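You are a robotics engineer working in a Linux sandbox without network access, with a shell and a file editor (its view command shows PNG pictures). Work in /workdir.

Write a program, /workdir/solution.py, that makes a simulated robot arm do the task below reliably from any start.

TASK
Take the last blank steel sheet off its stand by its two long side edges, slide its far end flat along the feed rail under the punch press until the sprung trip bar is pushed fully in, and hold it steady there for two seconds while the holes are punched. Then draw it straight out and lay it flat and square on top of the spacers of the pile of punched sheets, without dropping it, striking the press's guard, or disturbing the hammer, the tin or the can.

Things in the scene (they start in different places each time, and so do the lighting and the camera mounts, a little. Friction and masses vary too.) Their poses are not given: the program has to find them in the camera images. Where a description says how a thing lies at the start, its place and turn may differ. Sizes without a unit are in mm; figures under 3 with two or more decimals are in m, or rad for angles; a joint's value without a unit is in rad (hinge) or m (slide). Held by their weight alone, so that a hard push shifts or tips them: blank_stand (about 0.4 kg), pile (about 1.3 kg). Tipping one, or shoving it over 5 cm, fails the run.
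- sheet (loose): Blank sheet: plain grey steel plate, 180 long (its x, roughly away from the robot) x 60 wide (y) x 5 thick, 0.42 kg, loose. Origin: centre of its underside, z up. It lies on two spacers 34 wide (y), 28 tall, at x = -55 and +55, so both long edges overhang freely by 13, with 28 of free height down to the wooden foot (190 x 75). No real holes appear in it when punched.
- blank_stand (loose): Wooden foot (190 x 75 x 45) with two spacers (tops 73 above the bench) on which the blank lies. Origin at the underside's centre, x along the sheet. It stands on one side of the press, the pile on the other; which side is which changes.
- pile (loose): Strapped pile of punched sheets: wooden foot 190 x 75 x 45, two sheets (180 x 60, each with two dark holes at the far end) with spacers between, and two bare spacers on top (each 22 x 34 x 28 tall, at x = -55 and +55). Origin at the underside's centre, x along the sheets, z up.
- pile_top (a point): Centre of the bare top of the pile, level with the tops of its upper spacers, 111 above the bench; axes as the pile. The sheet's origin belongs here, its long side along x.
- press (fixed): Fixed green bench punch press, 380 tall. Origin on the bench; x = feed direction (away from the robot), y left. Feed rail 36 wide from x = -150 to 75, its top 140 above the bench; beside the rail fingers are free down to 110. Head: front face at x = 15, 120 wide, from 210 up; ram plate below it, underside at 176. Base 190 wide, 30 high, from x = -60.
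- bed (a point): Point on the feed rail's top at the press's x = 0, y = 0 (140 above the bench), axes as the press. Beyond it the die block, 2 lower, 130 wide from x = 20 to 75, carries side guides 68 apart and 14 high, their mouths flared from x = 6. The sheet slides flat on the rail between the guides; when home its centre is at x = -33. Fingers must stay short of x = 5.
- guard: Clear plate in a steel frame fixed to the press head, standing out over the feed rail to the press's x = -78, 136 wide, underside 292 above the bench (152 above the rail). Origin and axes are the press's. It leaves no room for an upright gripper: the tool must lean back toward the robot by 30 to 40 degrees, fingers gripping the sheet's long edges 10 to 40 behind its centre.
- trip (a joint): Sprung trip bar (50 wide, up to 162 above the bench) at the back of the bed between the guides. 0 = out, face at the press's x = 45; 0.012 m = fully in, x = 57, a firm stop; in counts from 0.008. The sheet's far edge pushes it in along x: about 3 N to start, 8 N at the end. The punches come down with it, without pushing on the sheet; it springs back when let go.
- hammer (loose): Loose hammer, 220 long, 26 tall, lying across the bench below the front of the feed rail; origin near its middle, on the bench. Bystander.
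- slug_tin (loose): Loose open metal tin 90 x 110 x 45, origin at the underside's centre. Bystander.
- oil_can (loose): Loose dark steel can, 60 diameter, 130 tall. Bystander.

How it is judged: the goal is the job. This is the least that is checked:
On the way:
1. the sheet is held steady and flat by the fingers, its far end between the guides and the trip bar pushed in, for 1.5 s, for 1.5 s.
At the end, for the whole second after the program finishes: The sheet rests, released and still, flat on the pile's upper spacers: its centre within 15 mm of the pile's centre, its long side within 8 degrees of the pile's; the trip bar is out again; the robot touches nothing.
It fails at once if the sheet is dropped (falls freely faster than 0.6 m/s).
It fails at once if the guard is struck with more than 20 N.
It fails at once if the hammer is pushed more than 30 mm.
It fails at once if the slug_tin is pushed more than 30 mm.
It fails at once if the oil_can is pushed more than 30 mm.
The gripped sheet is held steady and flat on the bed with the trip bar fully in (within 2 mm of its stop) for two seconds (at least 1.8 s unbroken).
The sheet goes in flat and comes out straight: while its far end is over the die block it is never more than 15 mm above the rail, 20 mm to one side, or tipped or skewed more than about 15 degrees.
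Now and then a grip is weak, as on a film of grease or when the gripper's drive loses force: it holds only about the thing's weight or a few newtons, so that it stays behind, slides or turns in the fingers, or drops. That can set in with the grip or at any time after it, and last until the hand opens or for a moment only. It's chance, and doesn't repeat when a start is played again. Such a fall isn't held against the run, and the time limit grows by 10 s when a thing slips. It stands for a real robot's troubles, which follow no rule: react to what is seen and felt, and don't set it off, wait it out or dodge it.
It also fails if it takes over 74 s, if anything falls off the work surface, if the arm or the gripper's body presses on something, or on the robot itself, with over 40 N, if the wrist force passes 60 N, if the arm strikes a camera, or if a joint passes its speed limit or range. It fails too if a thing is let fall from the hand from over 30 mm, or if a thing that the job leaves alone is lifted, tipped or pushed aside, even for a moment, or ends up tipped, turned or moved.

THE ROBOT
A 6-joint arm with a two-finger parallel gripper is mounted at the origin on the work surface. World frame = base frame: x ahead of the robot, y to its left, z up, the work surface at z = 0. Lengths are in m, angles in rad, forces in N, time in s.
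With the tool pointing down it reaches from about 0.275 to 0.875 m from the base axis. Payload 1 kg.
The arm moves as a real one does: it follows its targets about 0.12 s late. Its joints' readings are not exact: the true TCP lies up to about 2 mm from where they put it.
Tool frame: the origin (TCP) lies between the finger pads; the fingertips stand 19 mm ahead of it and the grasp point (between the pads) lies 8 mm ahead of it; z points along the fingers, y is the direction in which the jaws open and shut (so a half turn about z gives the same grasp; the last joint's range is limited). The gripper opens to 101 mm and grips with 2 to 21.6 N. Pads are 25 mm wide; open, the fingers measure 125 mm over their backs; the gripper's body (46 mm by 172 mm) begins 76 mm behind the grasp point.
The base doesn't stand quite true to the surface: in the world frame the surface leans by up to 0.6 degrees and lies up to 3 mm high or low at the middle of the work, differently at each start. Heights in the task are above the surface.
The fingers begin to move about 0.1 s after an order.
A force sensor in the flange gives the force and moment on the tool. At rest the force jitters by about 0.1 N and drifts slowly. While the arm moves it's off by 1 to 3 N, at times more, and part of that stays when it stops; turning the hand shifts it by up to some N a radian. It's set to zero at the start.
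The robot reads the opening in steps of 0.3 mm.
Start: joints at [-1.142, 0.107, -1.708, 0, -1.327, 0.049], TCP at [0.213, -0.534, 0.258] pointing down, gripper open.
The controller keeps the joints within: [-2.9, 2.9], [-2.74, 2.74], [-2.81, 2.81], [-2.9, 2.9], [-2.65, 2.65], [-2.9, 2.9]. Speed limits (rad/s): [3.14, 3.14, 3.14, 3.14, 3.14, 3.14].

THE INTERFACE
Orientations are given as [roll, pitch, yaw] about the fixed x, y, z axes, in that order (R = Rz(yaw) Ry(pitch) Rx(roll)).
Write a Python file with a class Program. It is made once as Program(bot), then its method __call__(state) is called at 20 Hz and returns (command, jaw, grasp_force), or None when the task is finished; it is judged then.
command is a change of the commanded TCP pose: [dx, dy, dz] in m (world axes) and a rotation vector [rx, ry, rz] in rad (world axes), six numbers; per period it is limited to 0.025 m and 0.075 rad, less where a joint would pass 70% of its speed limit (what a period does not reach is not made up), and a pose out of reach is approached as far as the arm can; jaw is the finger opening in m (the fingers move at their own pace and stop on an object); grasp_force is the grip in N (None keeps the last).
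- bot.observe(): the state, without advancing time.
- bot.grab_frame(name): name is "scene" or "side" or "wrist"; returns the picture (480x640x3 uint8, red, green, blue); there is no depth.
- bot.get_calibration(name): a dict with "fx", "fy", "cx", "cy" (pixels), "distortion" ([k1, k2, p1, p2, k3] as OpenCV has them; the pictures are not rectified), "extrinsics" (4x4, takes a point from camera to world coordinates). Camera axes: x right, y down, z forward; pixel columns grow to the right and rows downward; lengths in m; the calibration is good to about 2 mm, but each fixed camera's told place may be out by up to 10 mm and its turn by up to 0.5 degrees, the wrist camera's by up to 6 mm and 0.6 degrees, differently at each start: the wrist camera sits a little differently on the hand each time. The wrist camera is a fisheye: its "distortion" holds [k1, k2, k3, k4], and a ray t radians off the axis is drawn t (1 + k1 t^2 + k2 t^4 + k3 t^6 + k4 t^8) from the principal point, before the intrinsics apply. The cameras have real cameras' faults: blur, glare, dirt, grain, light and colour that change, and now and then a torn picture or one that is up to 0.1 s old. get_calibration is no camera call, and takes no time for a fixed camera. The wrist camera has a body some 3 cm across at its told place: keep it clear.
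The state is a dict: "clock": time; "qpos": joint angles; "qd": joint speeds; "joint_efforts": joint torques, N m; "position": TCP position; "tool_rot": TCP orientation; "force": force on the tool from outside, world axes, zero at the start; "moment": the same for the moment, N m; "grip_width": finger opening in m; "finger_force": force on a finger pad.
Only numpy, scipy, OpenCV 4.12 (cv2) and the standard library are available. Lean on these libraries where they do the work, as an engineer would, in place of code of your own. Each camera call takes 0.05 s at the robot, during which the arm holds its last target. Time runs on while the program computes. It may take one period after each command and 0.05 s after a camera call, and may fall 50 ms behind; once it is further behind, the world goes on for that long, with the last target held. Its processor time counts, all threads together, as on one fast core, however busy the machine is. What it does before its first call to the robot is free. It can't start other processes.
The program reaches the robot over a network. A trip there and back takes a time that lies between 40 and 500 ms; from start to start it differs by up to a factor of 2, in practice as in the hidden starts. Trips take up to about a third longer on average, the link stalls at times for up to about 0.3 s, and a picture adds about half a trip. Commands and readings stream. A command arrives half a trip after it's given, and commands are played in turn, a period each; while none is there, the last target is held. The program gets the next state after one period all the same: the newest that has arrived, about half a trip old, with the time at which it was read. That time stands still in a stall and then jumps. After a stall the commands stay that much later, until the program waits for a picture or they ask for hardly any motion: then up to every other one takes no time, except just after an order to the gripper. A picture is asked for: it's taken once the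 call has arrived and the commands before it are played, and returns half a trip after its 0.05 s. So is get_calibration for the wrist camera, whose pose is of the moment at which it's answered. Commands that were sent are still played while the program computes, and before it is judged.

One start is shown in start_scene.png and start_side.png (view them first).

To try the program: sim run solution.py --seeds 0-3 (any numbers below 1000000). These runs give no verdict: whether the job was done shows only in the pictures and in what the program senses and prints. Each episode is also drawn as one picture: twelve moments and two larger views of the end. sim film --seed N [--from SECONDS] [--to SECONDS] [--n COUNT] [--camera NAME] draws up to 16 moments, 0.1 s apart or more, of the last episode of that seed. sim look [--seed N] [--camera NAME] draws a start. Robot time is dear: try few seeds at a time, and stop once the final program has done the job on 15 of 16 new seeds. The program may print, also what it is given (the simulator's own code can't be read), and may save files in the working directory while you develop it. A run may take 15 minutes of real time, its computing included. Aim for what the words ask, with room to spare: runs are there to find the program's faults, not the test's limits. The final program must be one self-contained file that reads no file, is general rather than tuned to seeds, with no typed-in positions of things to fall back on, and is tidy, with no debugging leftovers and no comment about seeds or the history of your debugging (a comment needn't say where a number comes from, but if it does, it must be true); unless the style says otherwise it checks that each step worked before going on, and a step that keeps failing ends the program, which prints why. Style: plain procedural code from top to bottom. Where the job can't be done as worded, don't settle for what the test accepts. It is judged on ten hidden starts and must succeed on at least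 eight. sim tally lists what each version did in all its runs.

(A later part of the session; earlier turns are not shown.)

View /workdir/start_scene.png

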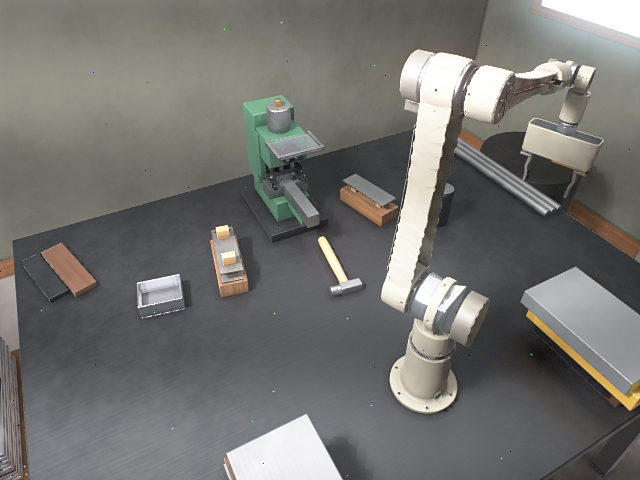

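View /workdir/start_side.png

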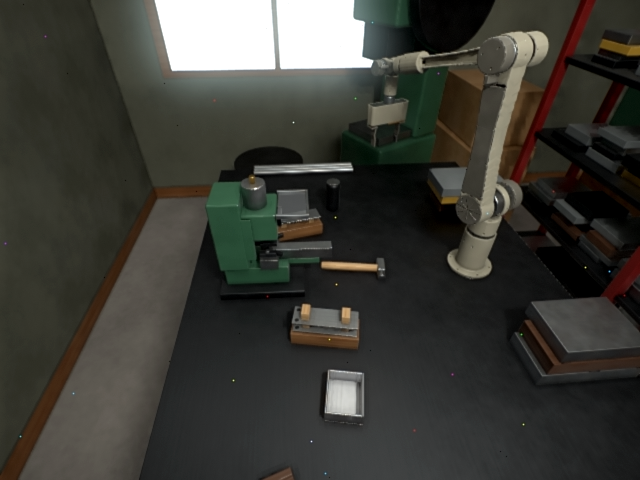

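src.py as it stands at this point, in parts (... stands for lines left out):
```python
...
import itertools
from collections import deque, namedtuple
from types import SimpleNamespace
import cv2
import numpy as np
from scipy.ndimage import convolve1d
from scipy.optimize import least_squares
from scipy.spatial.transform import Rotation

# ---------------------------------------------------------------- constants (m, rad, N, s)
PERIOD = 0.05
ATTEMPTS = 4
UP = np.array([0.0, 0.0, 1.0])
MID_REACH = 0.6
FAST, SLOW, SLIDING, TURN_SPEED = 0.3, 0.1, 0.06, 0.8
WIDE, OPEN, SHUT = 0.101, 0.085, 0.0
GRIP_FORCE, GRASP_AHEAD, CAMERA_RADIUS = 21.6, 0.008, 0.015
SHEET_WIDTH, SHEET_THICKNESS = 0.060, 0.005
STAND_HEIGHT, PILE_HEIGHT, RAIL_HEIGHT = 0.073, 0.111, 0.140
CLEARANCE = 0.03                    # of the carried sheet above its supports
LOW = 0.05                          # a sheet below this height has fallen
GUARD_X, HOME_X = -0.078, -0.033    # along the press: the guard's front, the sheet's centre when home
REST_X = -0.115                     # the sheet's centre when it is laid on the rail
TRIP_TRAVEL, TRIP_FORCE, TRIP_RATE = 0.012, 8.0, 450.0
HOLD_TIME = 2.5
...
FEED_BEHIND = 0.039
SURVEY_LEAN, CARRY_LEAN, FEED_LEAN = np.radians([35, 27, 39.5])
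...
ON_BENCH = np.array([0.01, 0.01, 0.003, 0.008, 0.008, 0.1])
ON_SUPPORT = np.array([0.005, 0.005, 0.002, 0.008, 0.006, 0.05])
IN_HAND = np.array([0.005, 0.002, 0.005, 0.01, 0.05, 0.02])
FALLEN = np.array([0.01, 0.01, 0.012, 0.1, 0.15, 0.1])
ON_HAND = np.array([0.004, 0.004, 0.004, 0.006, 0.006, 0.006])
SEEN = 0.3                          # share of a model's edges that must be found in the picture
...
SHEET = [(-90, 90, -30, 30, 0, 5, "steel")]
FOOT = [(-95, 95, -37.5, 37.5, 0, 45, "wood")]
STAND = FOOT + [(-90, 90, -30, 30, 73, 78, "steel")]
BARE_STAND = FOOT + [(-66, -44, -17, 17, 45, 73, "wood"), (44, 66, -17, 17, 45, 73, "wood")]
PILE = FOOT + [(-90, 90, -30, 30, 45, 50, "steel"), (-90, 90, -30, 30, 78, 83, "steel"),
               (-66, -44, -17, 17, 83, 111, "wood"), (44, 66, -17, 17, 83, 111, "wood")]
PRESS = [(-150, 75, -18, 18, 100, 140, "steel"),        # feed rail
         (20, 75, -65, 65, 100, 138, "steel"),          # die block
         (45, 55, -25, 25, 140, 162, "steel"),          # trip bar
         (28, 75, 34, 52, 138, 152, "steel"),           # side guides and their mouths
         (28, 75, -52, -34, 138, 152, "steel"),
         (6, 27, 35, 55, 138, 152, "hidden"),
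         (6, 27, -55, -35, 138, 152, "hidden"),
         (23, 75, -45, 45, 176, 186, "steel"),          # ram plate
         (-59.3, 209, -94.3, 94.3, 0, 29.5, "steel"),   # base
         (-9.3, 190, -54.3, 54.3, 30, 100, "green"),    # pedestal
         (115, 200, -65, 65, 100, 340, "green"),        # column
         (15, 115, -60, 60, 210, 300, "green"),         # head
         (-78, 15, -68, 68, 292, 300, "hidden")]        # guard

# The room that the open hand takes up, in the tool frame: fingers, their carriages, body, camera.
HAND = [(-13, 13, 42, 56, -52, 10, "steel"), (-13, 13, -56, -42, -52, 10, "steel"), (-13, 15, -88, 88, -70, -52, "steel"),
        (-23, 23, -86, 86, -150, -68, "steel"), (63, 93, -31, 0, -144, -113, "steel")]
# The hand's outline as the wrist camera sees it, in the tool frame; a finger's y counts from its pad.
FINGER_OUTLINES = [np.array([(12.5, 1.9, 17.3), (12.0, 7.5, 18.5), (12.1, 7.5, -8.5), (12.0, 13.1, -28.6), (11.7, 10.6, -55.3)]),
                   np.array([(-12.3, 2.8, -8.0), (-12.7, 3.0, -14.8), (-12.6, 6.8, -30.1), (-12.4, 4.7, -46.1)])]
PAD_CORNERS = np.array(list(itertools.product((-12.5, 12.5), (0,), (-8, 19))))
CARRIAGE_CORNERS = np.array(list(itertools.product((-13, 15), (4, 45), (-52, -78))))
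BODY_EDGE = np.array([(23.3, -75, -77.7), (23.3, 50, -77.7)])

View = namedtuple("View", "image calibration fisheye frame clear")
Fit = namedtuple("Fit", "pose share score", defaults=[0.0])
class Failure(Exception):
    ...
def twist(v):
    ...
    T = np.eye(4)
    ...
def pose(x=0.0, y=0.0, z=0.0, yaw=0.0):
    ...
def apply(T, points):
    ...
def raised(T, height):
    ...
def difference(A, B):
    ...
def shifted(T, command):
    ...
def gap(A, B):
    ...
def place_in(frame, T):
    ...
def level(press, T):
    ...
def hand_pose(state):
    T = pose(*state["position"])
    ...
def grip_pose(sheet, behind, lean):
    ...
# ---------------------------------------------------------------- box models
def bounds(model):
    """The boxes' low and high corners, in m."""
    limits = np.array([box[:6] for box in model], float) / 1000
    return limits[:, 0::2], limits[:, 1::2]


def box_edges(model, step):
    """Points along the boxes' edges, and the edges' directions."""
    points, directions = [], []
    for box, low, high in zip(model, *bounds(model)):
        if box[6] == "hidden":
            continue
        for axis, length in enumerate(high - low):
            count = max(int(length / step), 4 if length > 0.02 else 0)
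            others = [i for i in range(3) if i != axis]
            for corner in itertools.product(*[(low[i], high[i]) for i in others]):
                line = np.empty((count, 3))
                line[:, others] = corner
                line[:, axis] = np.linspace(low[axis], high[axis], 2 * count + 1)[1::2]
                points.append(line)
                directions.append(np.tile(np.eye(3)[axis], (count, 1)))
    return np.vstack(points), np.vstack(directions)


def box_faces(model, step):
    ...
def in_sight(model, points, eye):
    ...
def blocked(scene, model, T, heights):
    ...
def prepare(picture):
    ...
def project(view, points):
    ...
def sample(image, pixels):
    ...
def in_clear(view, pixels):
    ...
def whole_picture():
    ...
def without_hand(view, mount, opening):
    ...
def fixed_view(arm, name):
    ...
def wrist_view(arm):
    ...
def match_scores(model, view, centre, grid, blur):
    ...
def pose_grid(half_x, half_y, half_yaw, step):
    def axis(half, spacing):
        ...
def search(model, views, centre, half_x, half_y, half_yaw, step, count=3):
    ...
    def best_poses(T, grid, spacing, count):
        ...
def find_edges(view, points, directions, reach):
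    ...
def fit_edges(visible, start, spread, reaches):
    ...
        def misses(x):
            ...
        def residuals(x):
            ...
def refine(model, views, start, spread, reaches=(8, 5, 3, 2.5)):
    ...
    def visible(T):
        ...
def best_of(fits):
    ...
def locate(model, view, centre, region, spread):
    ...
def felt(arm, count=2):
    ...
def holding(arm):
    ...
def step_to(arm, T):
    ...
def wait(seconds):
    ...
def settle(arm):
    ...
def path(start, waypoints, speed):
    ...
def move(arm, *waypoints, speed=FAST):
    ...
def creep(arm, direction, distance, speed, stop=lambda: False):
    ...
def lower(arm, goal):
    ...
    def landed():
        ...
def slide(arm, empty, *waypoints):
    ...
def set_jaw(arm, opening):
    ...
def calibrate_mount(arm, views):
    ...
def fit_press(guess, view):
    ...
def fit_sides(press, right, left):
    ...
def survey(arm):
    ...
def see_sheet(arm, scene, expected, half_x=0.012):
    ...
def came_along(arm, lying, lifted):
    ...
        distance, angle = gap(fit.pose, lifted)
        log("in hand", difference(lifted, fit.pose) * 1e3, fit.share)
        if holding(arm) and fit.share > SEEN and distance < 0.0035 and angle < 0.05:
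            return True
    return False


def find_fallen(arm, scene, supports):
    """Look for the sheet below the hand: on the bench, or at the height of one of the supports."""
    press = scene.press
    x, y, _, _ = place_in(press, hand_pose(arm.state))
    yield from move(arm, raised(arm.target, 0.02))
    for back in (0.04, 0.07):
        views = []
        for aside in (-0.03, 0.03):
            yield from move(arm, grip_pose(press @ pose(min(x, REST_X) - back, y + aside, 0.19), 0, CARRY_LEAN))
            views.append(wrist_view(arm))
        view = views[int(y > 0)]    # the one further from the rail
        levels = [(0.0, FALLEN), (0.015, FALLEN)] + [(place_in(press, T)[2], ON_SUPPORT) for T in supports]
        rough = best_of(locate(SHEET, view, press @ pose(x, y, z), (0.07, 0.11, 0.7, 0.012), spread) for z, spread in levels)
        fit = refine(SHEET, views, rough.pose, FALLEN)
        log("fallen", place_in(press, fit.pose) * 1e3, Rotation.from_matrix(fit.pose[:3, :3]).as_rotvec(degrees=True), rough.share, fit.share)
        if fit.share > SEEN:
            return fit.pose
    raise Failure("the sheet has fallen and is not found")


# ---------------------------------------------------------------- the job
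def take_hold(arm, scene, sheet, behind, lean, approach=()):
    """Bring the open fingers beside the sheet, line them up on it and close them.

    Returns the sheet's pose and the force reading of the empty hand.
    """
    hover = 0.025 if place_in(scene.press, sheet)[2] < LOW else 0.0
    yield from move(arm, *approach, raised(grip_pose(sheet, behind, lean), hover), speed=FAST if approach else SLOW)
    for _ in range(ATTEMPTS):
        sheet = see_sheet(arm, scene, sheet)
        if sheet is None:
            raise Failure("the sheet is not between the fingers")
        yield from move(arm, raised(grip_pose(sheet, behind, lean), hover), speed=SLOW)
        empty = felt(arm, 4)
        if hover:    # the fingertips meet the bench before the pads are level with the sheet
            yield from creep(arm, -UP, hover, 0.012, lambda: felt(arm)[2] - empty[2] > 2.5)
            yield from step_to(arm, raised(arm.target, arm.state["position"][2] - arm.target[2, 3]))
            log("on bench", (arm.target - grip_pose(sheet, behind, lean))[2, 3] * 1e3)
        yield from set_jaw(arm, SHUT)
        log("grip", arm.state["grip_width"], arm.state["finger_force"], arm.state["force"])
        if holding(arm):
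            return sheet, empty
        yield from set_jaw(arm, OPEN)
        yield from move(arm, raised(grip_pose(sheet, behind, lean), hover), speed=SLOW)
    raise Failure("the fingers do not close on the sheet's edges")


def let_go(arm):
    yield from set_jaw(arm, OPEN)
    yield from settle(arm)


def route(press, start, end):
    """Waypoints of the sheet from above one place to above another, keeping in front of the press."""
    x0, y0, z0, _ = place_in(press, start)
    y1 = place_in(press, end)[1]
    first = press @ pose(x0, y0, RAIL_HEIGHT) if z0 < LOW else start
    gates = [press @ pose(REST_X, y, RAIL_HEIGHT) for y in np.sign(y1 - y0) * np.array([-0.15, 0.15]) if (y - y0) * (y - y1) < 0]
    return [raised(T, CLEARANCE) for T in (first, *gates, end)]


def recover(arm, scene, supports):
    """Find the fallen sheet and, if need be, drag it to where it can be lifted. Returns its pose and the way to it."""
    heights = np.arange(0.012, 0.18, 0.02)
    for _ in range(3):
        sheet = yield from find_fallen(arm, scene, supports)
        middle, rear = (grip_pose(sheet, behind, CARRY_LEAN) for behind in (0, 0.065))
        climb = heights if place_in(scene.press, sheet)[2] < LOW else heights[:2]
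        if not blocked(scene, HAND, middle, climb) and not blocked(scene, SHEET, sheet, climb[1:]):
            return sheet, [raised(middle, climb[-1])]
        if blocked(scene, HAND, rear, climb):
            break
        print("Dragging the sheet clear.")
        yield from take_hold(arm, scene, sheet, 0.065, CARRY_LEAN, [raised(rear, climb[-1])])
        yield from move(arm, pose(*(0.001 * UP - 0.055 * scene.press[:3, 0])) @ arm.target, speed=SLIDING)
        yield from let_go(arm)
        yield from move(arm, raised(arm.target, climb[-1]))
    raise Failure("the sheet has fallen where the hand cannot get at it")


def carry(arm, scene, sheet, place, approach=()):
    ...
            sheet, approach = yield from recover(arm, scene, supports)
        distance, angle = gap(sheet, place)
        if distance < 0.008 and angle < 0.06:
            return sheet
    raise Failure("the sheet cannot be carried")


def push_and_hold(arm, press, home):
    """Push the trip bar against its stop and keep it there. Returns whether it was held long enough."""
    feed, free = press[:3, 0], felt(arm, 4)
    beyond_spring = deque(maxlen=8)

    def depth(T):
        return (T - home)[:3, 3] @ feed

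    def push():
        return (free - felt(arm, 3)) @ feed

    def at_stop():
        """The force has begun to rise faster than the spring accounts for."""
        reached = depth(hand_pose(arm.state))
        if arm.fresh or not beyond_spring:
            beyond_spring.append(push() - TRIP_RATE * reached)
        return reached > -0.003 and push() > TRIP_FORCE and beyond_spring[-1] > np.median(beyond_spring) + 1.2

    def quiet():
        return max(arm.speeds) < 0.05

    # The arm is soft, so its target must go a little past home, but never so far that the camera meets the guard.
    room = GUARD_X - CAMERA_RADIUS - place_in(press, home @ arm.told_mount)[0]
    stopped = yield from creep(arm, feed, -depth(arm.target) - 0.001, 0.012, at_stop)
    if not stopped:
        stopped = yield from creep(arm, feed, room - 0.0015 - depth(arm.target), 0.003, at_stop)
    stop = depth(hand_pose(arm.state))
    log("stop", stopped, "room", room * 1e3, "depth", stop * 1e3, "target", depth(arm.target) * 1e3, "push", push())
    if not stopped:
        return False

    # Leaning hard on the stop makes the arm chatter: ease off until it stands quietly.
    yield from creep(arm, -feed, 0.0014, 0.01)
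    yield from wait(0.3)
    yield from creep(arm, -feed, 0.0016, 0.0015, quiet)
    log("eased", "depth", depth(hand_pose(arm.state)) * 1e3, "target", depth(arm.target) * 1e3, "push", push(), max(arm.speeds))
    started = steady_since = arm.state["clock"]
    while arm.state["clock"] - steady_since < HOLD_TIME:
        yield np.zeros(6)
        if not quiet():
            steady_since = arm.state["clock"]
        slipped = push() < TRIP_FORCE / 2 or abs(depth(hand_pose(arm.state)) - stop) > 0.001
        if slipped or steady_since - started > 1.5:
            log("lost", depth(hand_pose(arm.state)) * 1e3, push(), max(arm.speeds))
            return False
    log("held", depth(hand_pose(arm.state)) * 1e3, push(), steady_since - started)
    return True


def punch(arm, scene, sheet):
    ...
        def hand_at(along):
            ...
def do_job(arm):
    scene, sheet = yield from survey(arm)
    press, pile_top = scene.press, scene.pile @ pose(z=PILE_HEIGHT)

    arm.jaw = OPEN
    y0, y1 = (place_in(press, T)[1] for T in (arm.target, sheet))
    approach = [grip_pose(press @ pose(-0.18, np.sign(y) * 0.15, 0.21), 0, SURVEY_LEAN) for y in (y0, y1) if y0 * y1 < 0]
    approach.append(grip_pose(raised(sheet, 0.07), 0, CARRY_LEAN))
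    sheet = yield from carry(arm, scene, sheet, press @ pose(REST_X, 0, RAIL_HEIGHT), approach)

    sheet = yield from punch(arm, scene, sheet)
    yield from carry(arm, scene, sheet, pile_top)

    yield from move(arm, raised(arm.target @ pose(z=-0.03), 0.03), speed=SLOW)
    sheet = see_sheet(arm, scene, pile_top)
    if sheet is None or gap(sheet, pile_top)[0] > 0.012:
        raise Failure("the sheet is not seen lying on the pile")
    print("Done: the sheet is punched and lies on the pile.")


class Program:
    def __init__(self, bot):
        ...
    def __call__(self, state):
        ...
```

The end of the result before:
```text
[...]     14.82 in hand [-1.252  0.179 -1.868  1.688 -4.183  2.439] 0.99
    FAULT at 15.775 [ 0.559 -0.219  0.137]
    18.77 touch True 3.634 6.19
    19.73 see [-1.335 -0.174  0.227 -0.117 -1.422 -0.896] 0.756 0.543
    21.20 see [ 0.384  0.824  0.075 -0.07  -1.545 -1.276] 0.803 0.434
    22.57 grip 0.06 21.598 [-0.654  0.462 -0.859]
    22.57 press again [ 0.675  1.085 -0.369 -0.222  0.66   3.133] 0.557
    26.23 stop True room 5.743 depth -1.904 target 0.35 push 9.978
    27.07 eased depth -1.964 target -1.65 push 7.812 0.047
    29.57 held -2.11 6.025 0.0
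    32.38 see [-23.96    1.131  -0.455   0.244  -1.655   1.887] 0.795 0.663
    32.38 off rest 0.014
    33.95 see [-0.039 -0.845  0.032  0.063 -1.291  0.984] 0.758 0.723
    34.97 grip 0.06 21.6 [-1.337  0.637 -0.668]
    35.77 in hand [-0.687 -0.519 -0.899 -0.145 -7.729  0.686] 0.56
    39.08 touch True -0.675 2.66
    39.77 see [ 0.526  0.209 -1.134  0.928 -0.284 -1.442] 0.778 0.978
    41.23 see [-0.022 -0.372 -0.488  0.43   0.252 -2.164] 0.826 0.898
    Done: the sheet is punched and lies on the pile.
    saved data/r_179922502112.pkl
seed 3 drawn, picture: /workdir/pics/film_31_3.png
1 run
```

```bash
cd /workdir; sed -i 's/return reached > -0.003 and/return reached > -0.004 and/' src.py
cat > mkdrop.sh <<'E'
cat src.py rec.py > fault.py
cat >> fault.py <<F
_G=dict(n=0,shut=False,at=None,t=None)
def fault(s,st,r):
    shut=r[1]==0
    if shut and not _G['shut']: _G['n']+=1; _G['t']=st['clock']
    _G['shut']=shut
    y=st['position'][1]; t=st['clock']-(_G['t'] or 0)
    if shut and _G['n']==$1 and ($2) and not _G['at']: _G['at']=st['clock']; print('FAULT at',st['clock'],st['position'])
    return (r[0],0.066,r[2]) if shut and _G['at'] and st['clock']-_G['at']<0.25 else r
F
E
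sh mkdrop.sh 1 "abs(y)<0.25" ; sim run fault.py --seeds 3 >o; tail -n +7 o
```

```text
    6.87 press [ 0.62   0.067 -0.001] 0.577 sheet [ 0.601 -0.295  0.07 ] 0.653 pile [ 0.542  0.324 -0.001] 0.562
    12.19 see [ 0.126 -1.504  0.169  0.349 -0.31   2.85 ] 0.776 0.993
    13.32 grip 0.06 21.599 [-1.865  0.244 -0.355]
    14.12 in hand [-1.189  0.28  -2.234  2.017 -5.39   1.322] 0.99
    FAULT at 14.925 [ 0.572 -0.246  0.129]
    The sheet has fallen; looking for it.
    19.48 fallen [ -69.954 -228.792   -2.473   55.507] [-0.814 -1.146 -0.828] 0.99 0.776
    21.77 see [-0.061  0.793 -2.295  1.018  1.085  1.953] 0.788 1.0
    23.73 on bench 14.255
    24.23 grip 0.058 21.669 [-1.434  0.974 -0.491]
    25.03 in hand [-1.212 -0.482 -1.646  2.376 92.491  1.352] 1.0
    25.03 in hand [-0.662 -0.681 -1.394  1.935 94.829  1.166] 1.0
    The sheet slipped on lifting; gripping again.
    26.24 touch True 0.06 3.356
    26.99 see [ 1.369 -1.678 -0.201  0.757  0.79   2.514] 0.779 1.0
    27.85 see [-0.826  0.086 -0.604  0.594  0.508  0.178] 0.794 1.0
    29.62 on bench 14.92
    30.12 grip 0.058 21.664 [-1.333  0.396  0.477]
    30.93 in hand [-0.924 -0.686 -1.17   1.849 96.89   0.726] 1.0
    30.93 in hand [-0.18  -0.939 -0.642  1.716 97.48   0.451] 1.0
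    The sheet slipped on lifting; gripping again.
    32.18 touch True 0.041 2.874
    32.93 see [ 1.686 -1.656  0.561  0.509  0.675  0.951] 0.788 1.0
    33.83 see [-0.818  0.048 -0.579  0.659  0.525  0.343] 0.794 1.0
    35.60 on bench 14.938
    36.10 grip 0.058 21.664 [-1.295  0.661 -0.035]
    36.90 in hand [-2.227 -0.576 -2.964  1.022 63.809 -2.198] 0.839
    36.90 in hand [ -0.574  -0.962  -1.067   1.529 106.194   1.075] 1.0
    The sheet slipped on lifting; gripping again.
    38.11 touch True 0.52 3.148
    38.81 see [ 1.11  -1.411  0.411  0.584  0.677  1.523] 0.78 1.0
    Stopped: the sheet cannot be carried.
    saved data/r_179922511411.pkl
seed 3 drawn, picture: /workdir/pics/film_32_3.png
1 run
```

```bash
cd /workdir; python3 - <<'E'
s=open('src.py').read()
a=s.index("def recover(");b=s.index("def push_and_hold")
s=s[:a]+'''def carry_lean(scene, sheet):
    """Only upright fingertips get a firm hold of a sheet that lies on the bench."""
    return 0.0 if has_fallen(scene, sheet) else CARRY_LEAN


def recover(arm, scene, supports):
    """Find the dropped sheet and, if need be, drag it to where it can be lifted. Returns its pose and the way to it."""
    for _ in range(3):
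        sheet = yield from find_fallen(arm, scene, supports)
        middle, rear = grip_pose(sheet, 0, carry_lean(scene, sheet)), grip_pose(sheet, 0.065, CARRY_LEAN)
        climb = np.arange(0.012, 0.18 if has_fallen(scene, sheet) else 0.04, 0.02)
        if not blocked(scene, HAND, middle, climb) and not blocked(scene, SHEET, sheet, climb[1:]):
            return sheet, [raised(middle, climb[-1])]
        if blocked(scene, HAND, rear, climb):
            break
        print("Dragging the sheet clear.")
        yield from take_hold(arm, scene, sheet, 0.065, CARRY_LEAN, [raised(rear, climb[-1])])
        yield from move(arm, pose(*(0.001 * UP - 0.07 * scene.press[:3, 0])) @ arm.target, speed=SLOW)
        yield from let_go(arm)
        yield from move(arm, raised(arm.target @ pose(z=-0.05), climb[-1] - 0.05))
    raise Failure("the sheet has fallen where the hand cannot get at it")


def carry(arm, scene, sheet, place, refuge, approach=()):
    """Take the sheet by its middle and lay it on a place. Returns where it lies.

    A sheet picked off the bench goes to the refuge first, since an upright hand does not fit under the guard.
    """
    supports = sheet, place
    for _ in range(ATTEMPTS + 1):
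        goal = refuge if has_fallen(scene, sheet) else place
        sheet, _ = yield from take_hold(arm, scene, sheet, 0, carry_lean(scene, sheet), approach)
        grip, approach = np.linalg.inv(sheet) @ hand_pose(arm.state), ()
        yield from move(arm, raised(arm.target, 0.012), speed=SLOW)
        if came_along(arm, sheet, hand_pose(arm.state) @ np.linalg.inv(grip)):
            yield from move(arm, *[T @ grip for T in route(scene, sheet, goal)])
            dropped = not holding(arm)
        else:
            print("The sheet slipped on lifting; gripping again.")
            goal, dropped = sheet, False
        if holding(arm):
            yield from lower(arm, goal @ grip)
        yield from let_go(arm)
        sheet = None if dropped else see_sheet(arm, scene, goal, 0.024)
        if sheet is None:
            print("The sheet has fallen; looking for it.")
            sheet, approach = yield from recover(arm, scene, supports)
        distance, angle = gap(sheet, place)
        if distance < 0.008 and angle < 0.06:
            return sheet
    raise Failure("the sheet cannot be carried")


'''+s[b:]
a=s.index("def route(");b=s.index("def carry_lean")
s=s[:a]+'''def route(scene, start, end):
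    """Waypoints of the sheet from above one place to above another, keeping in front of the press."""
    press = scene.press
    x0, y0, _, yaw = place_in(press, start)
    y1 = place_in(press, end)[1]
    first = press @ pose(x0, y0, RAIL_HEIGHT, yaw) if has_fallen(scene, start) else start
    gates = [press @ pose(min(x0, REST_X), y, RAIL_HEIGHT)
             for y in np.sign(y1 - y0) * np.array([-0.15, 0.15]) if (y - y0) * (y - y1) < 0]
    return [raised(T, CLEARANCE) for T in (first, *gates, end)]


'''+s[b:]
s=s.replace("hover = 0.025 if place_in(scene.press, sheet)[2] < LOW else 0.0","hover = 0.025 if has_fallen(scene, sheet) else 0.0")
s=s.replace('''def take_hold(''','''def has_fallen(scene, sheet):
    return place_in(scene.press, sheet)[2] < LOW


def take_hold(''')
s=s.replace("pose(REST_X, 0, RAIL_HEIGHT), approach)","pose(REST_X, 0, RAIL_HEIGHT), sheet, approach)").replace("carry(arm, scene, sheet, pile_top)","carry(arm, scene, sheet, pile_top, pile_top)")
open('src.py','w').write(s)
E
sh mkdrop.sh 1 "abs(y)<0.25" ; sim run fault.py --seeds 3 >o; sed -n '1,2p;8,$p' o;  sh mkdrop.sh 3 "abs(y)>0.08" ; sim run fault.py --seeds 4 >o; sed -n '1,2p;22,$p' o
```

```text
seed 3: ran (67.09 s, 3.06 s of it while the program computed)
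  peaks (forces smoothed over 0.04 s; joint_speed as a share of its limit): {'wrist_N': 21.04, 'joint_speed': 0.56}
    11.82 see [ 0.261 -1.297 -0.057  0.452 -0.452 -0.139] 0.777 0.947
    12.99 grip 0.06 21.6 [-1.685  0.513 -0.711]
    13.79 in hand [-1.249  0.178 -1.862  1.663 -3.811  2.577] 0.99
    FAULT at 14.6 [ 0.572 -0.243  0.13 ]
    The sheet has fallen; looking for it.
    19.21 fallen [ -70.859 -233.651   -2.653   85.952] [-0.871 -1.083  0.91 ] 1.0 0.7
    21.60 see [-0.603  0.266 -1.689  1.415  4.236  0.734] 0.833 1.0
    23.97 on bench 10.476
    24.42 grip 0.06 21.793 [-1.258  1.987  1.219]
    25.37 in hand [1.123 0.045 0.037 0.16  4.726 0.154] 1.0
    28.73 touch True 0.717 2.685
    29.43 see [ 1.279 -1.254 -0.466  0.146  0.354  2.154] 0.804 0.848
    31.13 see [ 0.413  0.83  -0.618  0.823 -0.494 -0.237] 0.78 0.978
    32.17 grip 0.06 21.601 [-1.703  0.    -0.065]
    33.02 in hand [-0.251 -0.065 -0.252  1.983 -6.307  1.932] 0.97
    37.13 touch True -0.069 3.036
    37.83 see [ 0.273 -0.16   0.283 -0.077 -1.532  0.495] 0.762 0.6
    39.29 see [ 0.314  0.846  0.075 -0.075 -1.561 -0.982] 0.803 0.498
    40.67 grip 0.06 21.6 [-1.384  0.322 -0.208]
    40.67 press again [ 0.473  0.942 -0.157 -1.273  0.468  0.529] 0.432
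    44.54 stop True room 5.743 depth -1.75 target 0.95 push 11.408
    45.49 eased depth -1.424 target -1.2 push 6.062 0.044
    47.99 held -1.684 6.664 0.0
    51.04 see [-23.96    1.27   -0.245  -0.169  -1.455   3.195] 0.803 0.505
    51.04 off rest 0.009
    52.64 see [-0.5   -0.847 -0.214  0.106 -1.146  0.844] 0.757 0.671
    53.81 grip 0.06 21.6 [-1.22   0.511 -0.366]
    54.31 in hand [ -3.175  -0.58  -12.778  -0.884 -12.942  -1.599] 0.554
    54.31 in hand [ -3.229  -0.598 -12.793  -0.898 -13.318  -1.424] 0.554
    The sheet slipped on lifting; gripping again.
    56.17 touch False -7.988 1.389
    57.12 see [-2.44  -0.752 -0.083 -0.15  -1.368  0.831] 0.737 0.496
    57.88 see [-0.69  -0.282 -0.539  0.101 -1.317 -0.43 ] 0.755 0.632
    58.90 grip 0.06 21.6 [-1.241  0.324 -0.598]
    59.85 in hand [  0.901  -0.343   0.724  -0.495 -11.814   1.679] 0.501
    63.16 touch True -1.197 2.65
    63.86 see [ 1.203  0.245 -1.04   0.943 -0.341 -1.532] 0.777 0.986
    65.38 see [ 1.388 -0.033 -0.247  0.441 -0.184 -1.963] 0.822 0.906
    Done: the sheet is punched and lies on the pile.
    saved data/r_179922522761.pkl
seed 3 drawn, picture: /workdir/pics/film_33_3.png
1 run
seed 4: ran (42.47 s, 2.95 s of it while the program computed)
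  peaks (forces smoothed over 0.04 s; joint_speed as a share of its limit): {'wrist_N': 20.1, 'joint_speed': 0.58}
    32.99 see [ 0.54  -1.072 -0.422  0.38  -0.274  4.919] 0.712 0.985
    34.07 grip 0.06 21.598 [ 2.448 -1.107  0.16 ]
    34.62 in hand [-1.367 -0.085 -0.725  0.612  2.682 -2.362] 0.838
    FAULT at 35.6167 [0.549 0.084 0.18 ]
    The sheet has fallen; looking for it.
    40.46 fallen [-85.931 185.23    5.748  33.353] [-0.99   0.092 -3.949] 0.775 0.71
    Stopped: the sheet has fallen where the hand cannot get at it.
    saved data/r_179922527476.pkl
seed 4 drawn, picture: /workdir/pics/film_34_4.png
1 run
```

View /workdir/pics/film_34_4.png

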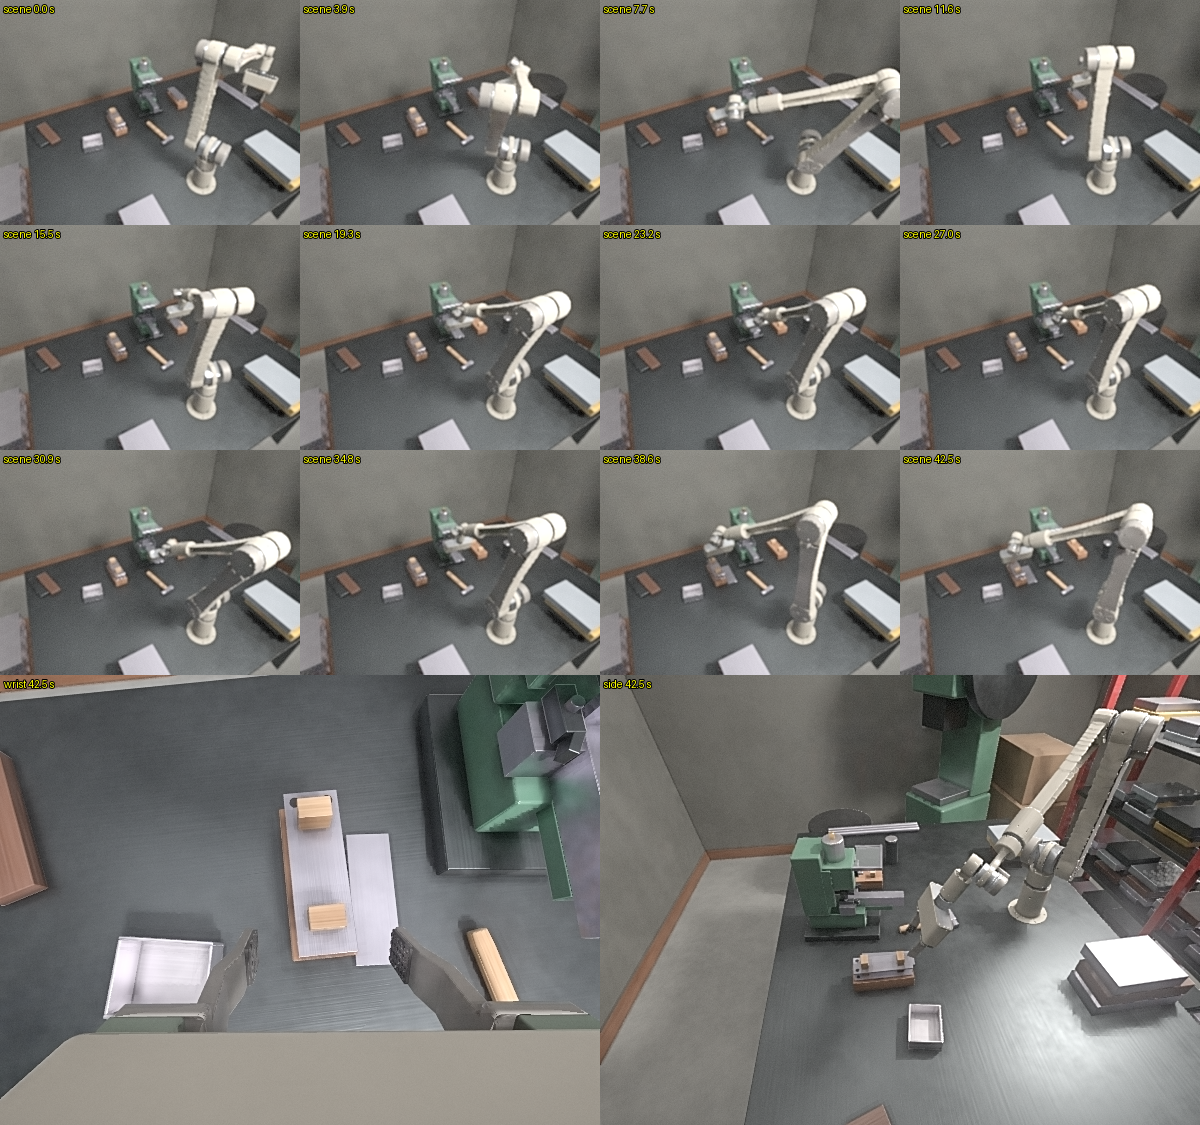

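```bash
cd /workdir; python3 - <<'E'
s=open('src.py').read()
a=s.index("# The room that the open hand");b=s.index("# The hand's outline")
s=s[:a]+s[b:]
s=s.replace('''def box_edges(''','''def hand_model(opening):
    """The room that the hand takes up, in the tool frame: fingers, their carriages, body, camera."""
    half = 500 * opening
    return [(-13, 13, half, half + 13, -52, 10, "steel"), (-13, 13, -half - 13, -half, -52, 10, "steel"),
            (-13, 15, -half - 45, half + 45, -70, -52, "steel"), (-23, 23, -86, 86, -150, -68, "steel"),
            (63, 93, -31, 0, -144, -113, "steel")]


def box_edges(''')
s=s.replace("WIDE, OPEN, SHUT = 0.101, 0.085, 0.0","WIDE, OPEN, POINTED, SHUT = 0.101, 0.085, 0.002, 0.0")
s=s.replace("MID_REACH = 0.6","MID_REACH, NEAR_REACH = 0.6, 0.35")
a=s.index("def recover(");b=s.index("def carry(")
s=s[:a]+'''def lifting_heights(scene, sheet):
    return np.arange(0.012, 0.18 if has_fallen(scene, sheet) else 0.04, 0.02)


def can_lift(scene, sheet):
    heights = lifting_heights(scene, sheet)
    hand = grip_pose(sheet, 0, carry_lean(scene, sheet))
    return not blocked(scene, hand_model(OPEN), hand, heights) and not blocked(scene, SHEET, sheet, heights[1:])


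def drag_clear(arm, scene, sheet):
    """Press the closed fingertips on the sheet's near end and pull it to where the hand can lift it."""
    hand = raised(grip_pose(sheet, 0.072, CARRY_LEAN), 0.018)
    pulls = [pose(*-distance * sheet[:3, 0]) for distance in np.arange(0.03, 0.2, 0.02)]
    pulls = [pull for pull in pulls if np.linalg.norm((pull @ hand)[:2, 3]) > NEAR_REACH and can_lift(scene, pull @ sheet)]
    if not pulls or blocked(scene, hand_model(POINTED), hand, lifting_heights(scene, sheet) - 0.012):
        raise Failure("the sheet has fallen where the hand cannot get at it")
    print("Dragging the sheet clear.")
    arm.jaw = POINTED
    yield from move(arm, raised(hand, 0.15), raised(hand, 0.012))
    empty = felt(arm, 4)
    if not (yield from creep(arm, -UP, 0.035, 0.015, lambda: felt(arm)[2] - empty[2] > 6)):
        raise Failure("the fallen sheet is not felt")
    yield from slide(arm, empty + 10 * UP, pulls[:2][-1] @ arm.target)
    yield from move(arm, raised(arm.target, 0.1))
    arm.jaw = OPEN


def recover(arm, scene, supports):
    """Find the dropped sheet and see that it can be lifted. Returns its pose and the way to it."""
    around = hand_pose(arm.state)
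    for _ in range(3):
        sheet = yield from find_fallen(arm, scene, around, supports)
        if can_lift(scene, sheet):
            return sheet, [raised(grip_pose(sheet, 0, carry_lean(scene, sheet)), lifting_heights(scene, sheet)[-1])]
        yield from drag_clear(arm, scene, sheet)
        around = pose(*0.075 * sheet[:3, 0]) @ hand_pose(arm.state)
    raise Failure("the fallen sheet cannot be dragged clear")


'''+s[b:]
s=s.replace('''def find_fallen(arm, scene, supports):
    """Look for the sheet below the hand: on''','''def find_fallen(arm, scene, around, supports):
    """Look for the sheet around a place: on''').replace("x, y, _, _ = place_in(press, hand_pose(arm.state))","x, y, _, _ = place_in(press, around)")
s=s.replace('''    yield from move(arm, raised(arm.target, 0.02))
    for back in (0.04, 0.07):''','''    upward = [raised(arm.target, 0.02)]
    for back in (0.03, 0.06):''').replace('''            yield from move(arm, grip_pose(press @ pose(min(x, REST_X) - back, y + aside, 0.19), 0, CARRY_LEAN))
            views.append(wrist_view(arm))''','''            yield from move(arm, *upward, grip_pose(press @ pose(min(x, REST_X) - back, y + aside, 0.19), 0, CARRY_LEAN))
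            views, upward = views + [wrist_view(arm)], []''')
s=s.replace("view = views[int(y > 0)]    # the one further from the rail","view = views[int((y > 0) == (abs(y) < 0.12))]    # the one less blocked by the rail, or by the stand or pile")
open('src.py','w').write(s)
E
sh mkdrop.sh 3 "abs(y)>0.08" ; sim run fault.py --seeds 4 >o; sed -n '1,2p;24,$p' o;  sh mkdrop.sh 1 "abs(y)<0.2" ; sim run fault.py --seeds 5 >o; sed -n '1,2p;10,$p' o
```

```text
seed 4: ran (33.85 s, 2.68 s of it while the program computed)
  peaks (forces smoothed over 0.04 s; joint_speed as a share of its limit): {'wrist_N': 19.79, 'joint_speed': 0.58}
    31.98 see [11.913 -1.751 -0.188  0.165  1.194  1.772] 0.754 0.173
    Stopped: the sheet is not between the fingers.
    saved data/r_179922535106.pkl
seed 4 drawn, picture: /workdir/pics/film_35_4.png
1 run
seed 5: ran (63.62 s, 3.89 s of it while the program computed)
  peaks (forces smoothed over 0.04 s; joint_speed as a share of its limit): {'wrist_N': 21.52, 'joint_speed': 0.55}
    11.80 grip 0.06 21.598 [-3.225 -2.022 -2.371]
    12.60 in hand [-0.146 -0.466 -0.144  0.665  5.527 -1.387] 0.885
    FAULT at 13.4917 [0.499 0.192 0.148]
    The sheet has fallen; looking for it.
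    17.32 fallen [-136.962  115.379    4.494  339.663] [ 1.583  1.213 16.648] 0.984 0.691
    20.12 see [-0.461  1.377 -0.481  0.884 -2.589  3.062] 0.818 0.939
    22.53 on bench 9.703
    23.03 grip 0.06 21.926 [-1.779 -1.597  2.3  ]
    23.73 in hand [  0.174  -0.407 -11.905   2.48   -5.142   2.207] 0.0
    23.73 in hand [  0.055  -0.243 -13.113   1.104  -0.279   1.391] 0.0
    The sheet slipped on lifting; gripping again.
    25.15 see [-4.072 -2.938 -0.395  0.221  0.028 -0.048] 0.794 0.97
    25.85 see [-0.133 -0.146 -0.106  0.203 -0.292 -0.277] 0.828 0.968
    28.05 on bench 10.164
    28.55 grip 0.06 21.747 [-2.327 -1.044  2.207]
    29.35 in hand [-0.265  0.72   0.073 -0.109  1.227  0.355] 0.968
    32.89 touch True 0.973 3.189
    33.59 see [ 1.828  1.001  0.416 -0.09  -0.205 -0.27 ] 0.771 0.927
    35.32 see [ 0.706  0.813 -0.044  0.112  0.492 -3.088] 0.742 0.905
    36.56 grip 0.06 21.599 [-2.979 -1.711 -2.332]
    37.37 in hand [-0.332 -0.706 -0.265  0.527  4.266 -1.147] 0.944
    40.65 touch True 1.601 3.054
    41.35 see [ 1.57  -0.117  1.731 -0.656  0.072  1.185] 0.72 0.708
    42.64 see [ 0.89   0.735 -0.326 -0.067  1.123 -1.615] 0.794 0.638
    43.84 grip 0.06 21.599 [-4.489 -2.411 -3.458]
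    43.84 press again [ 0.288  1.266  0.522 -2.457 -0.618  1.93 ] 0.532
    48.02 stop True room 5.744 depth 0.123 target 2.0 push 10.605
    48.88 eased depth 0.022 target -0.0 push 7.658 0.048
    51.38 held -0.003 6.163 0.0
    54.02 see [-23.244   0.902  -0.02   -0.169   1.19    0.459] 0.783 0.665
    54.02 off rest 0.739
    55.45 see [-0.669 -0.699  0.845 -0.418  0.405  0.71 ] 0.685 0.628
    56.55 grip 0.06 21.598 [-4.159 -2.211 -2.301]
    57.35 in hand [ 0.462 -0.041  0.686  0.094  9.983 -2.44 ] 0.676
    The sheet has fallen; looking for it.
    61.48 fallen [-139.063    1.914   23.251  802.438] [10.532 -7.376 43.645] 0.921 0.707
    Stopped: the sheet has fallen where the hand cannot get at it.
    saved data/r_179922544764.pkl
seed 5 drawn, picture: /workdir/pics/film_36_5.png
1 run
```

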